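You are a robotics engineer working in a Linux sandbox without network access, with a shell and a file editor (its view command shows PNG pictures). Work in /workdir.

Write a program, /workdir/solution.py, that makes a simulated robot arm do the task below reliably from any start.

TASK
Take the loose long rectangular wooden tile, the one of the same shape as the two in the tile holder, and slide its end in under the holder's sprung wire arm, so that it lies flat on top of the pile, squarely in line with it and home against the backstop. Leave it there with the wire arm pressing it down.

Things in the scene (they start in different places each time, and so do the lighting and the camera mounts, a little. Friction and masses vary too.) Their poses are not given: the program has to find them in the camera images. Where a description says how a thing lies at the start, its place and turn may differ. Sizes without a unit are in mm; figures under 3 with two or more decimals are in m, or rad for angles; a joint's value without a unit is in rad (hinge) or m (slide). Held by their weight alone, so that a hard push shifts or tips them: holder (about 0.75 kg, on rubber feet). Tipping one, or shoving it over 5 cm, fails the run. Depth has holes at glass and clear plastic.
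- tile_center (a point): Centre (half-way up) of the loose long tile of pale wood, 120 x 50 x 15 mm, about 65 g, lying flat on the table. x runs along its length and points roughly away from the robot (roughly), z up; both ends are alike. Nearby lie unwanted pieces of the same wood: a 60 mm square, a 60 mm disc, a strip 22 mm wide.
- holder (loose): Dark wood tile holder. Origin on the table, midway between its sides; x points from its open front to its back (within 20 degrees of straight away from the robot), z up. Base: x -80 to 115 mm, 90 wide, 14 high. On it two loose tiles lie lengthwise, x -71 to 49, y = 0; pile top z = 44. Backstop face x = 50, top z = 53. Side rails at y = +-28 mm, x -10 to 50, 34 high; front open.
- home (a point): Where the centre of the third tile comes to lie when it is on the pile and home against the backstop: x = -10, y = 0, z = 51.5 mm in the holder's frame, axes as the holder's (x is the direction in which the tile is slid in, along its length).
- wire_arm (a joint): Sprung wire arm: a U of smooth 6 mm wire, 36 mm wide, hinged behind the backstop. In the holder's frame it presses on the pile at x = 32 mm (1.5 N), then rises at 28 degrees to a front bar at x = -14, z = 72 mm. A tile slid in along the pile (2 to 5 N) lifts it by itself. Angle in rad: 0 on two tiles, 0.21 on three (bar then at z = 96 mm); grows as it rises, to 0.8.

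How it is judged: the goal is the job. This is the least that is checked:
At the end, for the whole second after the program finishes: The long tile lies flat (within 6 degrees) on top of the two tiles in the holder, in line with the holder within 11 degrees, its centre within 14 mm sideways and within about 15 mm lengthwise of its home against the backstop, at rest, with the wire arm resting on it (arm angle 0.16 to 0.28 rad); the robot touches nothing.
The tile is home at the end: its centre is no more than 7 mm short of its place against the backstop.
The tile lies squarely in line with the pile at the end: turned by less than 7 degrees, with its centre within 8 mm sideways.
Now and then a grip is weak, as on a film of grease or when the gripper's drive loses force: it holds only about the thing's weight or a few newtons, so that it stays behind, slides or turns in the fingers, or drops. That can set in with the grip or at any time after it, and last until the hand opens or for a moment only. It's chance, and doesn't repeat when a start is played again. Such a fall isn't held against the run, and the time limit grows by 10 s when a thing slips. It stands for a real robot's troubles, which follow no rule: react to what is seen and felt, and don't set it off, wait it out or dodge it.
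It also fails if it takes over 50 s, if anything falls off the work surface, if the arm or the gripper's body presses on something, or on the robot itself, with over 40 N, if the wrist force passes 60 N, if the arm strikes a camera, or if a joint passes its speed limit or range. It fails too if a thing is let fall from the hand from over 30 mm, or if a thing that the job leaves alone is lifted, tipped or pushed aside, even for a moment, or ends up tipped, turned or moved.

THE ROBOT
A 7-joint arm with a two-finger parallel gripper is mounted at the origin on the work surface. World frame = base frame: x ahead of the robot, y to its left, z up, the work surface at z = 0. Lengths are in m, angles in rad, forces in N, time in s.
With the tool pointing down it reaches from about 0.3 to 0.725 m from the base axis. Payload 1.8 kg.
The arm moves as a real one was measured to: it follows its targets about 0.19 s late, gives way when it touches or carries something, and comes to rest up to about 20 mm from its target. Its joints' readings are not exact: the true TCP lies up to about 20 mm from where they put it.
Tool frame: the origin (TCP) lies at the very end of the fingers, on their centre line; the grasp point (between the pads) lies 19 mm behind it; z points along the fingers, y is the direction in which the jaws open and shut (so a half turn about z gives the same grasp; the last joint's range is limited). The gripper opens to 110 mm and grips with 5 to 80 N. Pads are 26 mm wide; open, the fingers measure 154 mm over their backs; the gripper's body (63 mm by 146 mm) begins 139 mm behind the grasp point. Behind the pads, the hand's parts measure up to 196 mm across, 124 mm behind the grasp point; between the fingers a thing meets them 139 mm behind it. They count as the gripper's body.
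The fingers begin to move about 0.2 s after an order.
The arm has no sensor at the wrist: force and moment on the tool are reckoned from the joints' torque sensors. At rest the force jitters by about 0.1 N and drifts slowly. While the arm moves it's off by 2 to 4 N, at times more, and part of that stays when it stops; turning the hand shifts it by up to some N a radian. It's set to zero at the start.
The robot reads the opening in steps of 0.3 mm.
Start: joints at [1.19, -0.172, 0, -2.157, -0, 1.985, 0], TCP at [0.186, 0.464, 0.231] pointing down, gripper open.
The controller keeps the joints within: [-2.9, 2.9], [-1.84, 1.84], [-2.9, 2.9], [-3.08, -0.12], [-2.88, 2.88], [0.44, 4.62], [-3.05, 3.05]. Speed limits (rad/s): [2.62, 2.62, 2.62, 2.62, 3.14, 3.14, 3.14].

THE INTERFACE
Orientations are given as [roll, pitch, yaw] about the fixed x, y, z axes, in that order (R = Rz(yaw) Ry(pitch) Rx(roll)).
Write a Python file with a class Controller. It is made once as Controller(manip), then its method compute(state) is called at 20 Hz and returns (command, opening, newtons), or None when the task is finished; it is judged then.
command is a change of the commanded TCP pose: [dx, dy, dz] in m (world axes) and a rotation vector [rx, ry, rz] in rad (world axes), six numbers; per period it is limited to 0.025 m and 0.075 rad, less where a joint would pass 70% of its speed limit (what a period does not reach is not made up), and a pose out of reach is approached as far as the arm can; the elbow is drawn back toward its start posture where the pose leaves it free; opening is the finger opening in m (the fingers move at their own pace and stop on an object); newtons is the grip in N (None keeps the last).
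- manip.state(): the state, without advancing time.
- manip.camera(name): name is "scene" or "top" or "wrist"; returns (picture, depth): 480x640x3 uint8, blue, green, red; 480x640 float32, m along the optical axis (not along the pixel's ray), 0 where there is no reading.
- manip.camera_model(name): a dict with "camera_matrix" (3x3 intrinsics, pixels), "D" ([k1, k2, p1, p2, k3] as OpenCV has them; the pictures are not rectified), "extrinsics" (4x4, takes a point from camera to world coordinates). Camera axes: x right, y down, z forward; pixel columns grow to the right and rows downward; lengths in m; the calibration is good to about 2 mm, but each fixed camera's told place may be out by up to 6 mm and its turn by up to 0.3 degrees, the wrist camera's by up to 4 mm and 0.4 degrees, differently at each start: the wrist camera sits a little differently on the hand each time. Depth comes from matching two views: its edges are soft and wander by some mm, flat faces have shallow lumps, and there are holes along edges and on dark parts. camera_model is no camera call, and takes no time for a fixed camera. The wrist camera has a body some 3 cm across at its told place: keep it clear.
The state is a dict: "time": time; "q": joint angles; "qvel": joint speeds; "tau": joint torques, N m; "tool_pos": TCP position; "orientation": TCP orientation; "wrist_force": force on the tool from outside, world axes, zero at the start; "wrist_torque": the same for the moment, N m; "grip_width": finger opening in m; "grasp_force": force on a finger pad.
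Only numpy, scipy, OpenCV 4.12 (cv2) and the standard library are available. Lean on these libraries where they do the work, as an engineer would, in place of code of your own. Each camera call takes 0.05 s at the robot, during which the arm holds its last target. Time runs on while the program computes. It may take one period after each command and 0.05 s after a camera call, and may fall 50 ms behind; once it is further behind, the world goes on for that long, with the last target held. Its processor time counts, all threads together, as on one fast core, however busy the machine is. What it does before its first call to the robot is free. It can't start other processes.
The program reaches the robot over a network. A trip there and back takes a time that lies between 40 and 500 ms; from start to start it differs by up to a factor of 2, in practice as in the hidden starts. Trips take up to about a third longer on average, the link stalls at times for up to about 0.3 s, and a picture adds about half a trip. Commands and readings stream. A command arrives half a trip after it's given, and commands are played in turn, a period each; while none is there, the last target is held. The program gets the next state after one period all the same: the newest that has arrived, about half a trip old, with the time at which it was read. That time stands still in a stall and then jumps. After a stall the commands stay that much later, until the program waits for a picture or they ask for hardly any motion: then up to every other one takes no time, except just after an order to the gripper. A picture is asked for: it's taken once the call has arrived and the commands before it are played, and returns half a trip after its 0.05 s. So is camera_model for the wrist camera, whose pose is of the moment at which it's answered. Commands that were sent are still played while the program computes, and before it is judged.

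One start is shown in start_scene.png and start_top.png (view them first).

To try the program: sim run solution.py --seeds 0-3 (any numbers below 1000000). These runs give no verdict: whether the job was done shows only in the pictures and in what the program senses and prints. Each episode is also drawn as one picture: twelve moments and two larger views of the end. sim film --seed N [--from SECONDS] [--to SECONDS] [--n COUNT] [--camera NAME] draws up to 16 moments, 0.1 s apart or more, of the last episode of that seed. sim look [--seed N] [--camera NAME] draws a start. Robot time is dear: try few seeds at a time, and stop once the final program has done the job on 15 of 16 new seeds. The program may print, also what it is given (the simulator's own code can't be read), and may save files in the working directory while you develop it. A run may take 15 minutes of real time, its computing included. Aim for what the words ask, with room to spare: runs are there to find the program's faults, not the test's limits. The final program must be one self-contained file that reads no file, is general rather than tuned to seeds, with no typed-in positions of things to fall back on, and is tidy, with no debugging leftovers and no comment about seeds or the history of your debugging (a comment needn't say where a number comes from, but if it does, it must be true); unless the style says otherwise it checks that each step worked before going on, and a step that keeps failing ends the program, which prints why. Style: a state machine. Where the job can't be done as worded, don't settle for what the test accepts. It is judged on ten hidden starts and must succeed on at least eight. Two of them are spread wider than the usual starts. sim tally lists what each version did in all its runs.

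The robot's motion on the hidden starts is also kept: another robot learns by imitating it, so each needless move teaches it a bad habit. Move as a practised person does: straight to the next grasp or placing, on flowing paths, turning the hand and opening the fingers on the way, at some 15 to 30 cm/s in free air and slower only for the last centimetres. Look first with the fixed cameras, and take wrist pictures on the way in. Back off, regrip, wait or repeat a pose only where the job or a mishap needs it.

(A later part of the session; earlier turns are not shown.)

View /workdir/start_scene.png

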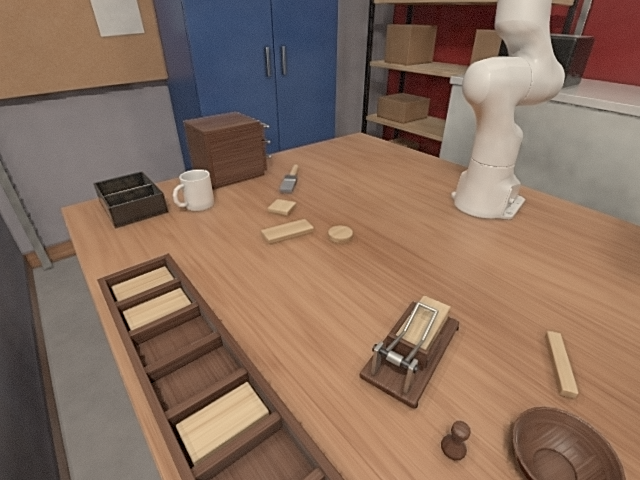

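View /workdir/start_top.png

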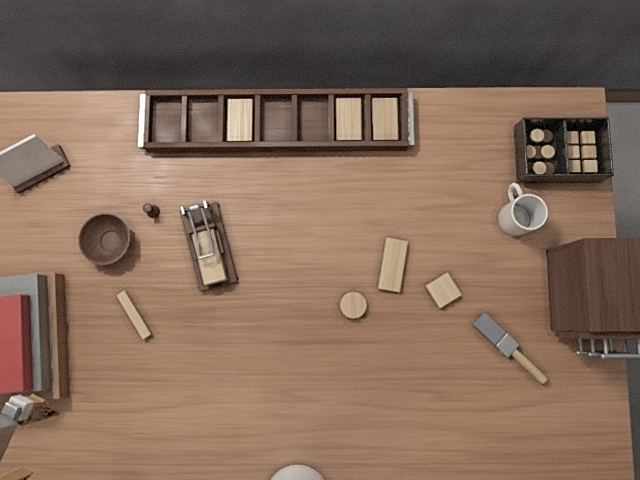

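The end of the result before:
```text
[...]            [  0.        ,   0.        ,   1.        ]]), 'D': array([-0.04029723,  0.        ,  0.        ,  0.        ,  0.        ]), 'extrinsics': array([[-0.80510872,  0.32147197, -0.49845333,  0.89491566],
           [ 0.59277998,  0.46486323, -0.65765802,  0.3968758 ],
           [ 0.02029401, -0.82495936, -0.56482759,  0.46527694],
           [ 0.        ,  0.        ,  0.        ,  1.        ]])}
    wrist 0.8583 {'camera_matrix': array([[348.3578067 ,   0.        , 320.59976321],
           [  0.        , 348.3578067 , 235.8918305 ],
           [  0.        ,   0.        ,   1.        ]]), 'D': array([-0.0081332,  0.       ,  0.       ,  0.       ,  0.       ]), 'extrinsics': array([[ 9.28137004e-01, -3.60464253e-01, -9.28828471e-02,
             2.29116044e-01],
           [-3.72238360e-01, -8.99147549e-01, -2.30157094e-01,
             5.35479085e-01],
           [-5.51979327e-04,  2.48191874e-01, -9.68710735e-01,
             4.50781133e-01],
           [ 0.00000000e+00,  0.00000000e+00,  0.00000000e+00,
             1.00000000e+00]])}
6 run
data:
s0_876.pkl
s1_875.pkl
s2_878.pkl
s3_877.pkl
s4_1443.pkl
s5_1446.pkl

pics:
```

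```bash
cd /workdir; cat > v.py <<'E'
import pickle,glob,cv2,numpy as np
fs=sorted(glob.glob('data/s*.pkl'))
D=[pickle.load(open(f,'rb')) for f in fs]
def mos(L,c): return np.vstack([np.hstack(L[i:i+c]) for i in range(0,len(L),c)])
for n in ('top','scene','wrist'):
    cv2.imwrite(f'pics/m_{n}.png',mos([d[n][0] for d in D],3))
def height(im,dep,m):
    u,v=np.meshgrid(np.arange(640),np.arange(480))
    r=cv2.undistortPoints(np.stack([u,v],-1).reshape(-1,1,2).astype(np.float32),m['camera_matrix'],m['D']).reshape(480,640,2)
    P=np.dstack([r*dep[...,None],dep])@m['extrinsics'][:3,:3].T+m['extrinsics'][:3,3]
    return P
L=[]
for n in ('top','scene','wrist'):
  for d in D[:2]:
    P=height(*d[n]); c=cv2.applyColorMap(np.clip((P[...,2]+.02)/.1*255,0,255).astype(np.uint8),cv2.COLORMAP_TURBO); c[d[n][1]==0]=0; L.append(c)
cv2.imwrite('pics/m_h.png',mos(L,2))
E
python3 v.py
```

View /workdir/pics/m_top.png

View /workdir/pics/m_scene.png

View /workdir/pics/m_wrist.png

View /workdir/pics/m_h.png

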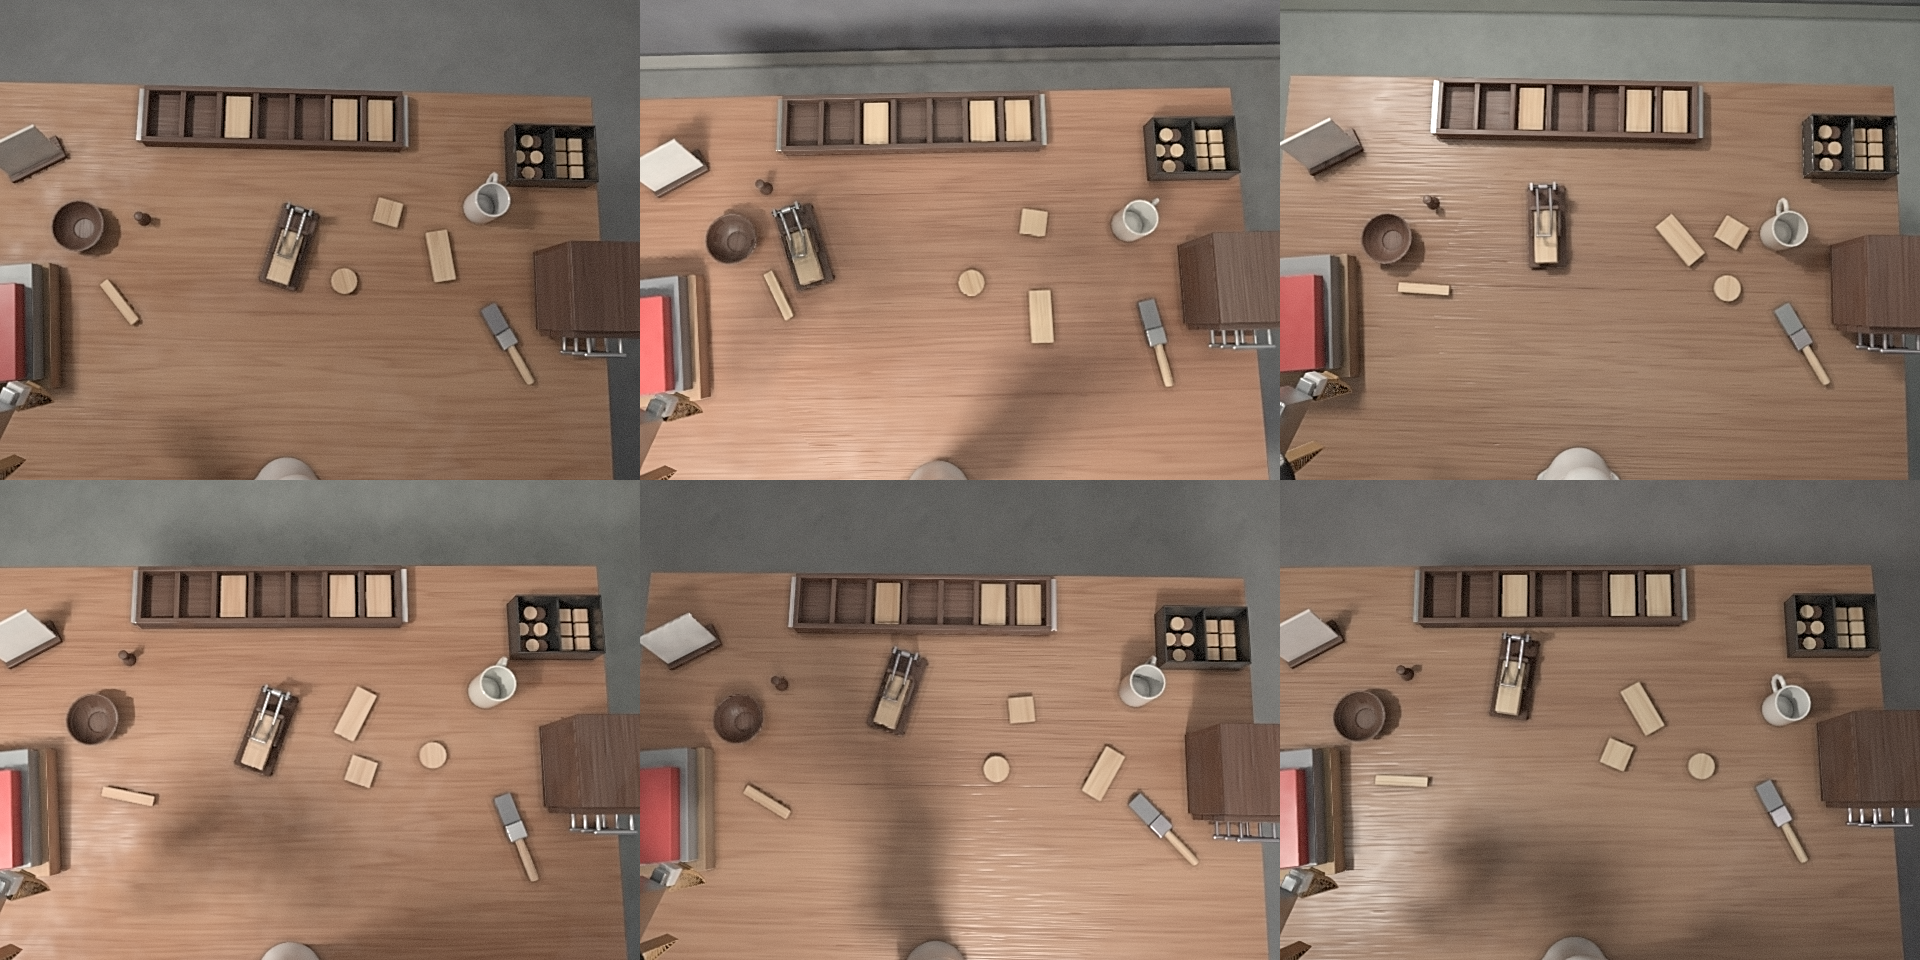

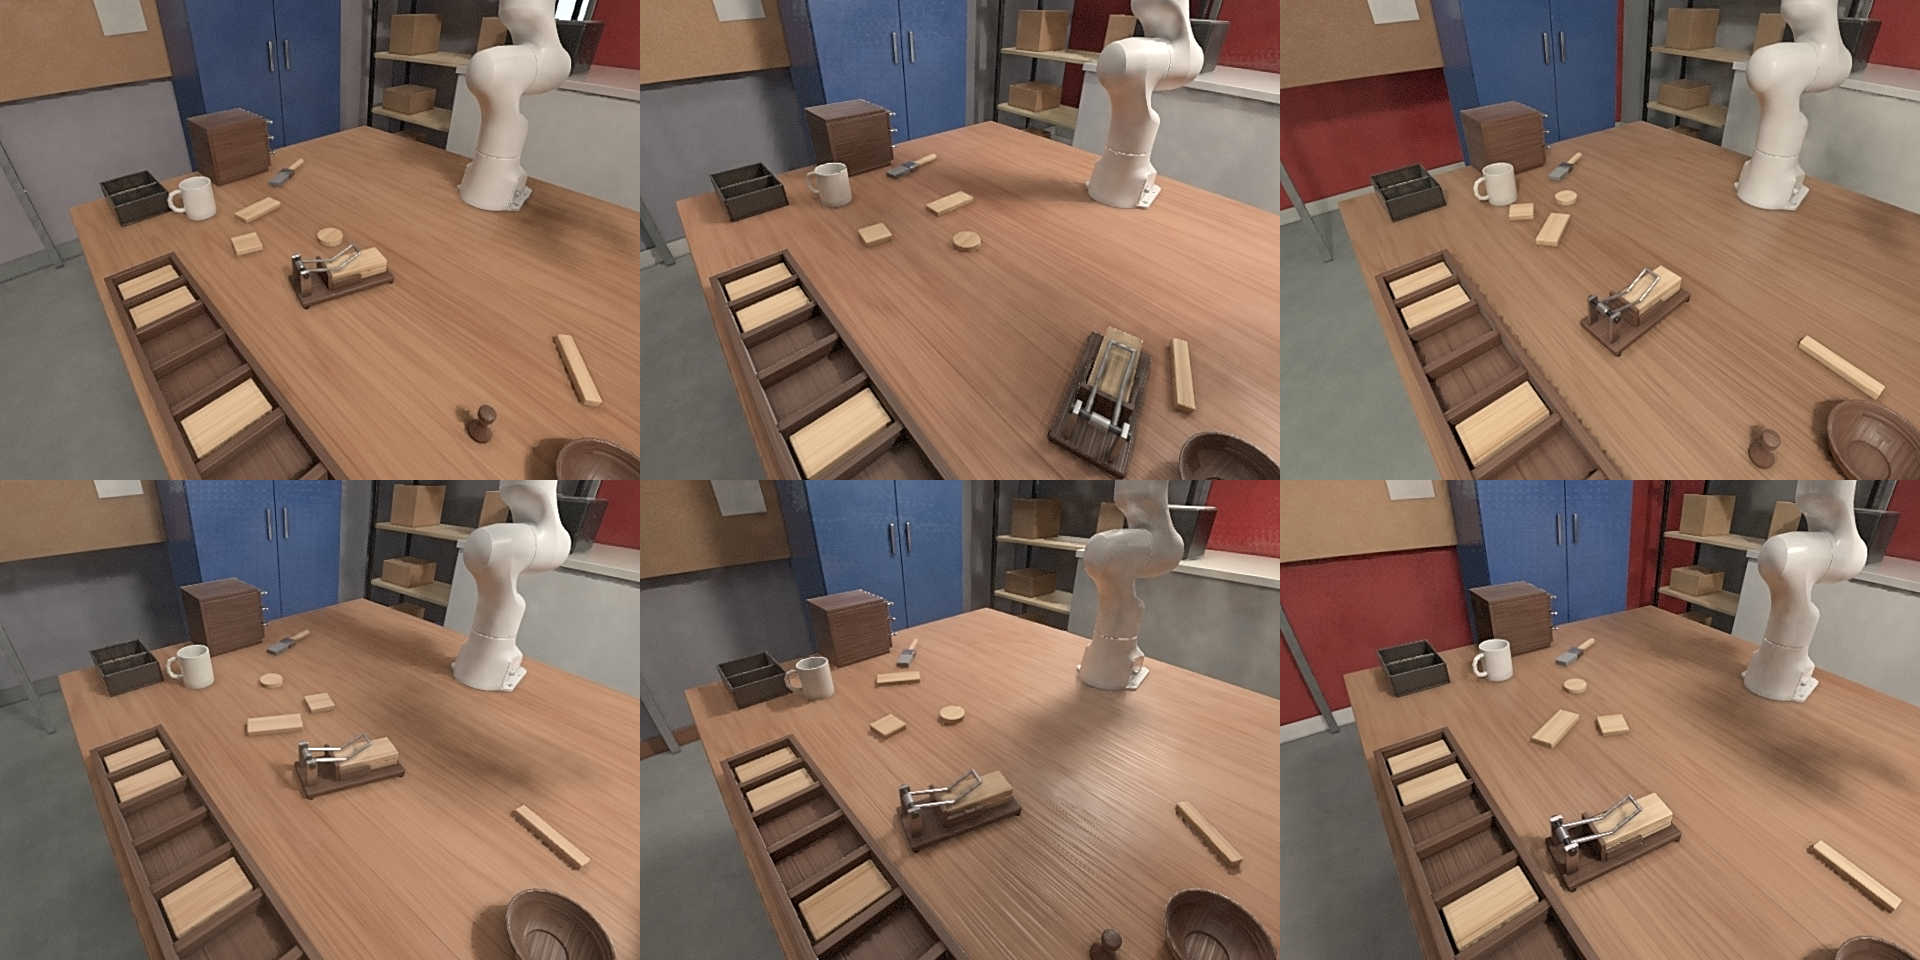

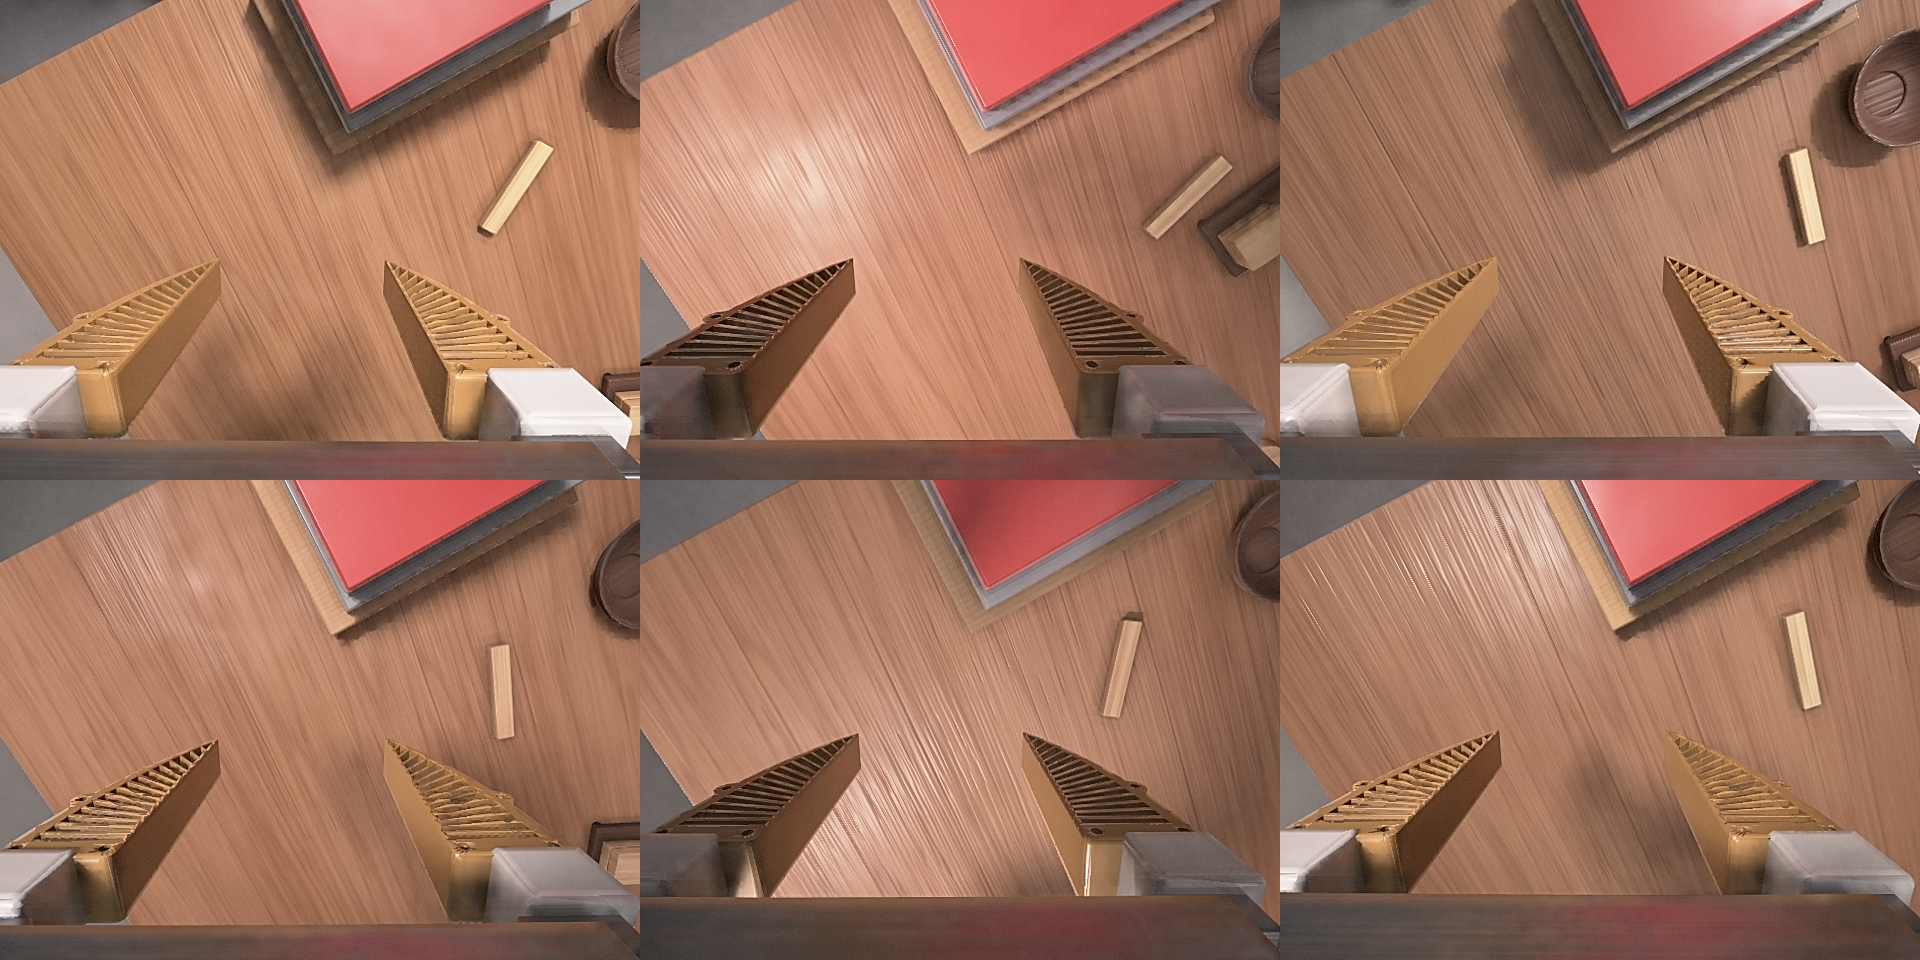

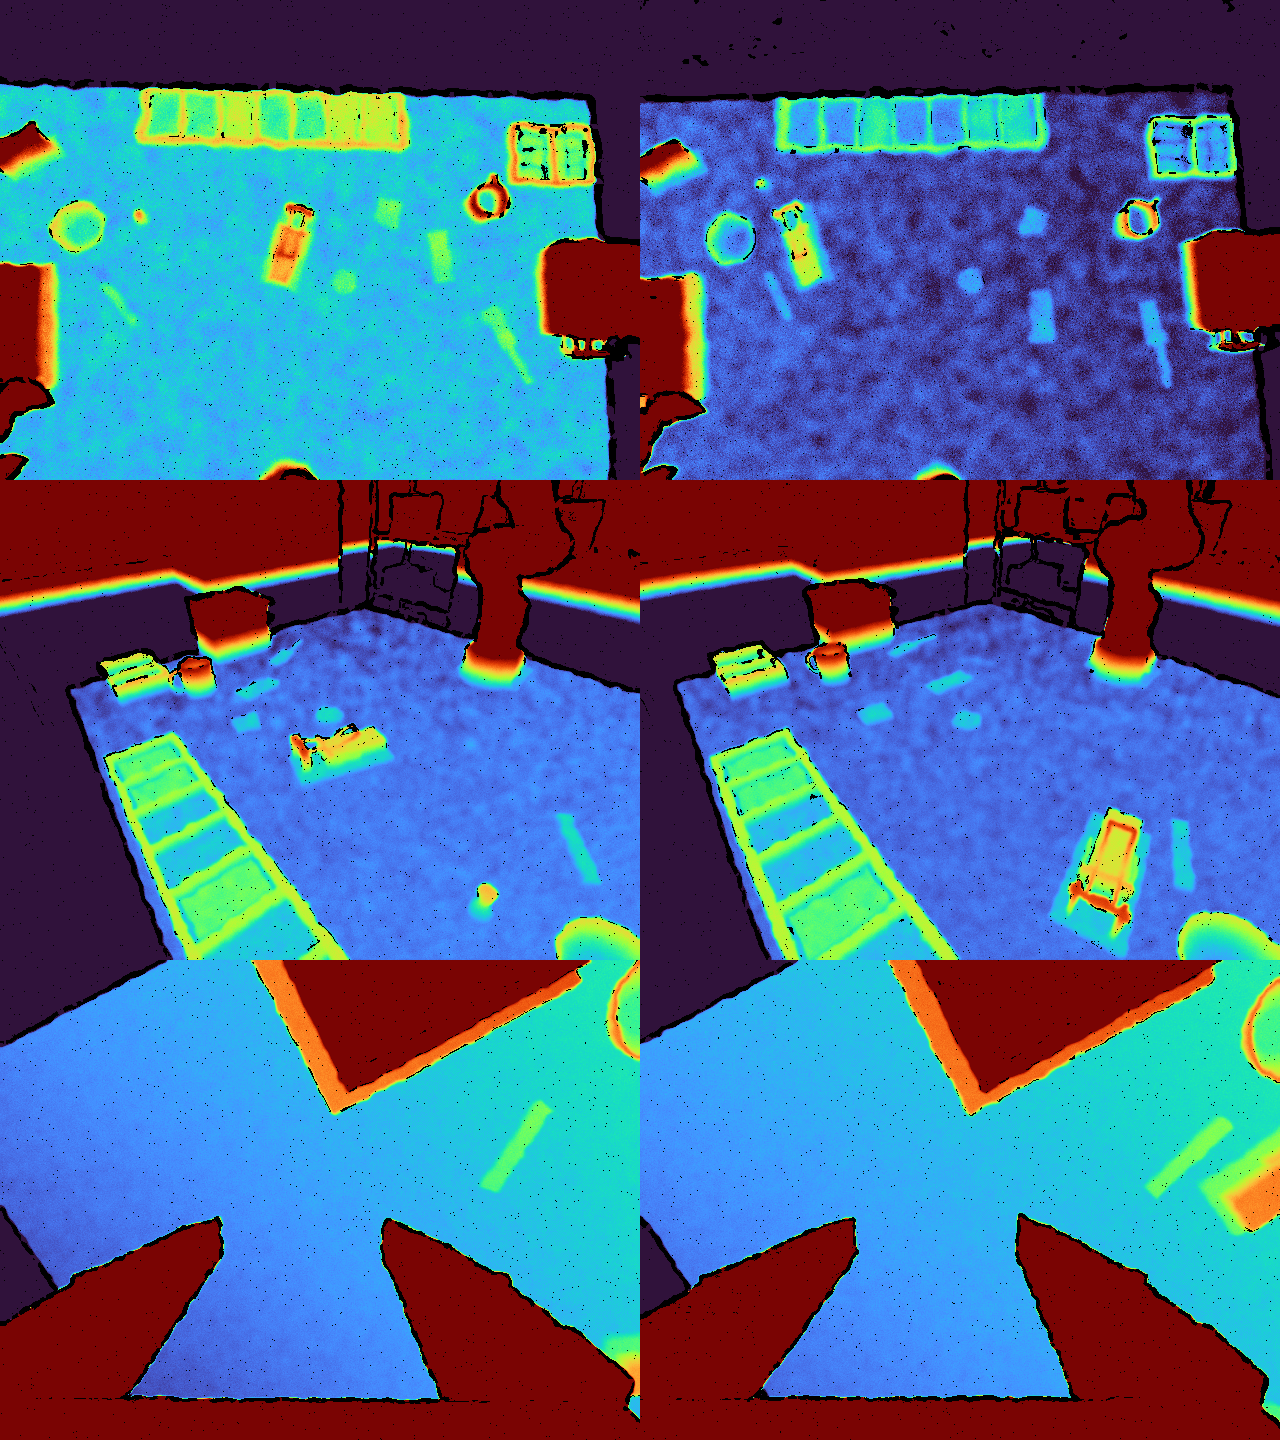

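```bash
cd /workdir; cat > v2.py <<'E'
exec(open('v.py').read().split("L=[]")[0])
from scipy.spatial.transform import Rotation as Ro
np.set_printoptions(precision=4,suppress=True)
for d in D:
  for n in ('top','scene','wrist'):
    P=height(*d[n])[d[n][1]>0][::7]; P=P[(abs(P[:,2])<.04)]
    A=np.c_[P[:,:2],np.ones(len(P))]; k=np.ones(len(P),bool)
    for t in (.02,.01,.006,.004,.004,.004):
        c=np.linalg.lstsq(A[k],P[k,2],rcond=None)[0]; r=P[:,2]-A@c; k=abs(r)<t
    cam=d[n][2]['extrinsics'][:3,3]
    print(n,np.degrees(c[:2]),'z under cam',round(c@[cam[0],cam[1],1],4),round(r[k].std(),4))
  st=d['state'];T=np.eye(4);T[:3,:3]=Ro.from_euler('xyz',st['orientation']).as_matrix();T[:3,3]=st['tool_pos']
  X=np.linalg.inv(T)@d['wrist'][2]['extrinsics']
print(X)
L=[]
for d in D:
    m=dict(d['wrist'][2]);m['extrinsics']=X
    P=height(d['wrist'][0],d['wrist'][1],m)
    k=(d['wrist'][1]>0)&(P[...,2]<.02)&(P[...,2]>-.12)
    Q=P[k]
    im=np.zeros((400,900,3),np.uint8)
    for a,b,o in ((1,2,250),(0,2,700)):
        u=(Q[:,a]*2500+o).astype(int);v=(Q[:,b]*2500+330).astype(int);kk=(u>=0)&(u<900)&(v>=0)&(v<400);im[v[kk],u[kk]]=255
    for u in (250-138,250+138,700-32,700+32): im[:,u]=(0,0,255)
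    im[330]=(0,0,255)
    L.append(im)
cv2.imwrite('pics/a.png',mos(L,2))
cv2.imwrite('pics/b.png',mos([cv2.resize(d['wrist'][0][230:350,170:440],None,fx=3,fy=3,interpolation=cv2.INTER_CUBIC) for d in D],2))
E
python3 v2.py
```

View /workdir/pics/a.png

View /workdir/pics/b.png

```text
top [ 0.2129 -0.0019] z under cam 0.0062 0.0021
scene [0.0744 0.2878] z under cam -0.0032 0.0015
wrist [1.6375 0.657 ] z under cam 0.0037 0.001
top [-0.055   0.2889] z under cam -0.0126 0.0021
scene [0.0892 0.1809] z under cam -0.0055 0.0016
wrist [1.35   0.6521] z under cam 0.0062 0.0009
top [-0.0015 -0.1958] z under cam 0.0007 0.0021
scene [ 0.1116 -0.1159] z under cam -0.0015 0.0016
wrist [1.2723 0.68  ] z under cam 0.0072 0.001
top [-0.0029  0.0659] z under cam 0.0011 0.0021
scene [-0.2252  0.2264] z under cam 0.0044 0.0016
wrist [1.1417 0.763 ] z under cam 0.0088 0.0009
top [-0.0719 -0.0099] z under cam -0.0049 0.0021
scene [-0.1109  0.0478] z under cam 0.0016 0.0016
wrist [1.3637 0.6499] z under cam 0.003 0.001
top [-0.0129  0.0354] z under cam 0.0002 0.0021
scene [-0.0885 -0.091 ] z under cam 0.0012 0.0016
wrist [1.5031 0.7144] z under cam 0.006 0.0009
[[-0.0007 -0.9694 -0.2456  0.0825]
 [ 1.     -0.0005 -0.0007  0.0137]
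 [ 0.0006 -0.2456  0.9694 -0.2213]
 [ 0.      0.      0.      1.    ]]
```

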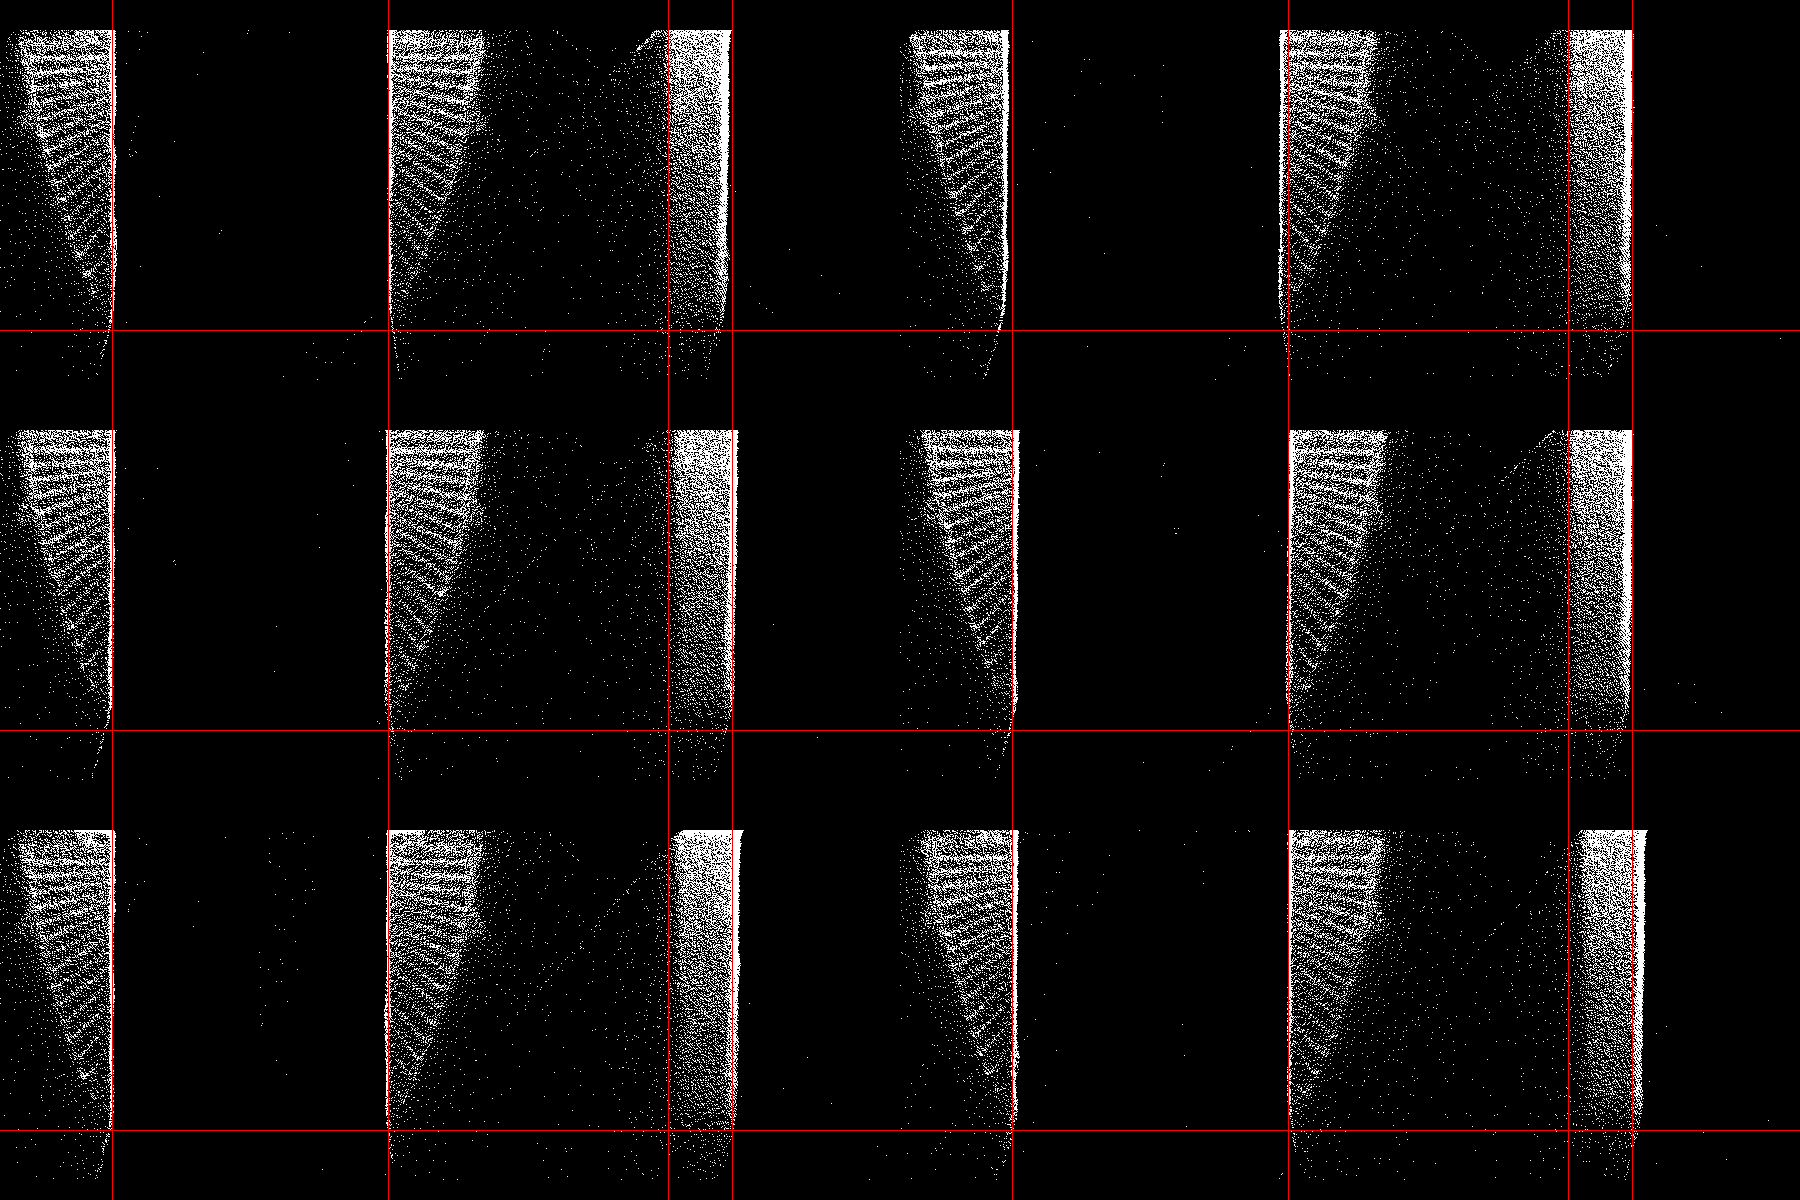

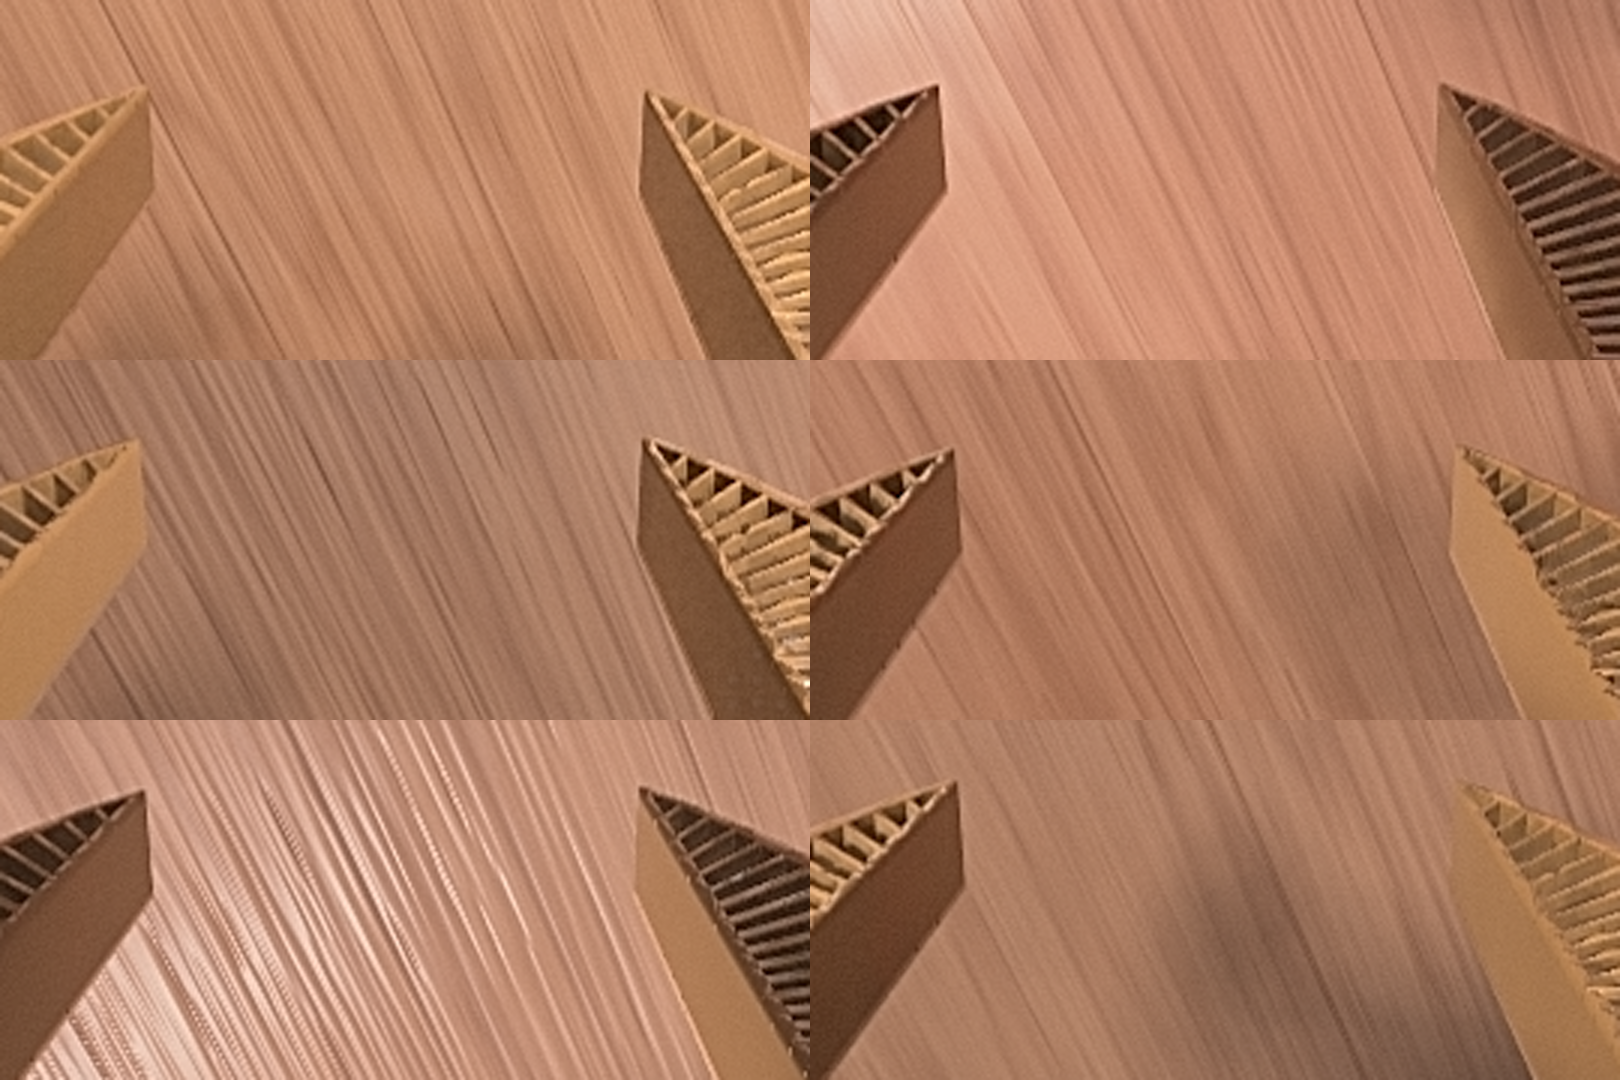

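```bash
cd /workdir; cat > explore.py <<'E'
import numpy as np, cv2, pickle, os
from scipy.spatial.transform import Rotation as Ro
def cloud(dep,m):
    u,v=np.meshgrid(np.arange(640),np.arange(480))
    r=cv2.undistortPoints(np.stack([u,v],-1).reshape(-1,1,2).astype(np.float32),m['camera_matrix'],m['D']).reshape(480,640,2)
    return np.dstack([r*dep[...,None],dep])
def coarse(im,dep,m):
    E=m['extrinsics'];C=cloud(cv2.medianBlur(dep,5),m)@E[:3,:3].T
    P=C+E[:3,3]; k=abs(P[...,2])<.03
    s=E[2,3]/np.median(-C[...,2][k]); P=C*s+E[:3,3]
    z=P[...,2].copy(); z[dep==0]=0
    n,lab,st,_=cv2.connectedComponentsWithStats(cv2.morphologyEx(((z>.008)&(z<.2)).astype(np.uint8),cv2.MORPH_OPEN,np.ones((3,3))))
    tile=hold=None
    for i in range(1,n):
        if st[i,4]<300: continue
        Q=P[lab==i];c,(a,b),t=cv2.minAreaRect((Q[:,:2]*1000).astype(np.float32))
        if a<b: a,b,t=b,a,t+90
        t=np.radians((t+90)%180-90);h=np.percentile(Q[:,2],80)
        if abs(a-120)<14 and abs(b-50)<12 and h<.025: tile=np.r_[np.array(c)/1e3,t]
        if abs(a-195)<25 and abs(b-90)<20 and h>.035: hold=np.r_[np.array(c)/1e3-.0175*np.array([np.cos(t),np.sin(t)]),t]
    return tile,hold
def down(y): return Ro.from_euler('xyz',[np.pi,0,y])
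class Controller:
    def __init__(s,m):
        s.m=m;s.log=[];s.pics=[];s.g=s.run()
    def pic(s,n,tag):
        a=s.m.state();p=s.m.camera(n);b=s.m.state();mod=s.m.camera_model(n);c=s.m.state()
        s.pics.append(dict(tag=tag,im=p[0],dep=p[1],mod=mod,st=b,st0=a,st1=c));return p+(mod,)
    def go(s,p,y,T,w,hold=0):
        p0,y0=s.p.copy(),s.y;N=int(T*20)
        for i in range(1,N+1+int(hold*20)):
            u=min(i/N,1);u=u**3*(10-15*u+6*u*u)
            pn=p0+(p-p0)*u;yn=y0+(y-y0)*u
            c=np.r_[pn-s.p,0,0,yn-s.y];s.p,s.y=pn,yn
            s.log.append((s.p,s.y,s.st));yield c,w,30
    def run(s):
        s.p=s.st['tool_pos'].copy();s.y=s.st['orientation'][2]
        t,h=coarse(*s.pic('top','top'));print(t,h);s.pic('wrist','w0')
        f=lambda o,x,z:np.r_[o[:2]+x*np.array([np.cos(o[2]),np.sin(o[2])]),z]
        yield from s.go(f(t,-.025,.10),t[2],3.5,.08)
        s.pic('wrist','t0')
        yield from s.go(f(t,-.025,.10),t[2],1,.08)
        s.pic('wrist','t1')
        yield from s.go(f(t,-.025,.05),t[2],.8,.08,1)
        s.pic('wrist','t2')
        yield from s.go(f(t,-.025,.13),t[2],.8,.05,0)
        yield from s.go(f(h,-.12,.12),h[2],2,.05,1)
        s.pic('wrist','h1')
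        yield from s.go(f(h,-.12,.08),h[2],.8,.05,1)
        s.pic('wrist','h2')
        yield from s.go(f(h,-.12,.10),h[2],.8,.05,1)
        yield from s.go(f(h,-.04,.10),h[2],2,.05,1)
        s.pic('wrist','h3')
        for i in range(12):
            yield from s.go(s.p+[0,.001,0],h[2],.15,.05,0)
        for i in range(12):
            yield from s.go(s.p+[0,0,.001],h[2],.15,.05,0)
        yield from s.go(s.p,h[2],.5,.05,0)
        pickle.dump((s.log,s.pics,t,h),open('/workdir/data/e_%d.pkl'%int(t[0]*1e4),'wb'))
    def compute(s,st):
        s.st=st;return next(s.g,None)
E
python3 -c "
import explore,pickle,glob
for f in sorted(glob.glob('data/s*')): print(explore.coarse(*pickle.load(open(f,'rb'))['top']))"; sim run explore.py --seeds 0-1; ls data pics
```

```text
(array([ 0.54221637, -0.35511078,  0.16765313]), array([ 0.54472357,  0.01091833, -0.27868077]))
(array([ 0.38381213, -0.23911191, -0.04090336]), array([0.54841341, 0.31774418, 0.31512043]))
(array([ 0.55289703, -0.23103604,  0.7934983 ]), array([0.56924561, 0.08499779, 0.09322891]))
(array([ 0.58956909, -0.14915775, -0.45210648]), array([ 0.53266197,  0.0618903 , -0.35443478]))
(array([ 0.44580771, -0.38128577, -0.55243235]), array([ 0.62815214,  0.10995898, -0.30410117]))
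(array([ 0.58560199, -0.16895822,  0.50354887]), array([ 0.65483953,  0.13767655, -0.15593647]))
seed 0: ran (25.82 s)
  peaks (forces smoothed over 0.04 s; joint_speed as a share of its limit): {'wrist_N': 1.44, 'joint_speed': 0.23}
  printed:
    [ 0.58956909 -0.14915775 -0.45210648] [ 0.53266197  0.0618903  -0.35443478]
seed 1: ran (25.1 s)
  peaks (forces smoothed over 0.04 s; joint_speed as a share of its limit): {'wrist_N': 1.68, 'joint_speed': 0.33}
  printed:
    [ 0.38381213 -0.23911191 -0.04090336] [0.54841341 0.31774418 0.31512043]
seed 0 drawn, picture: /workdir/pics/film_8_0.png
seed 1 drawn, picture: /workdir/pics/film_8_1.png
2 run
data:
e_3838.pkl
e_5895.pkl
s0_876.pkl
s1_875.pkl
s2_878.pkl
s3_877.pkl
s4_1443.pkl
s5_1446.pkl

pics:
a.png
b.png
film_8_0.png
film_8_1.png
m_h.png
m_scene.png
m_top.png
m_wrist.png
```

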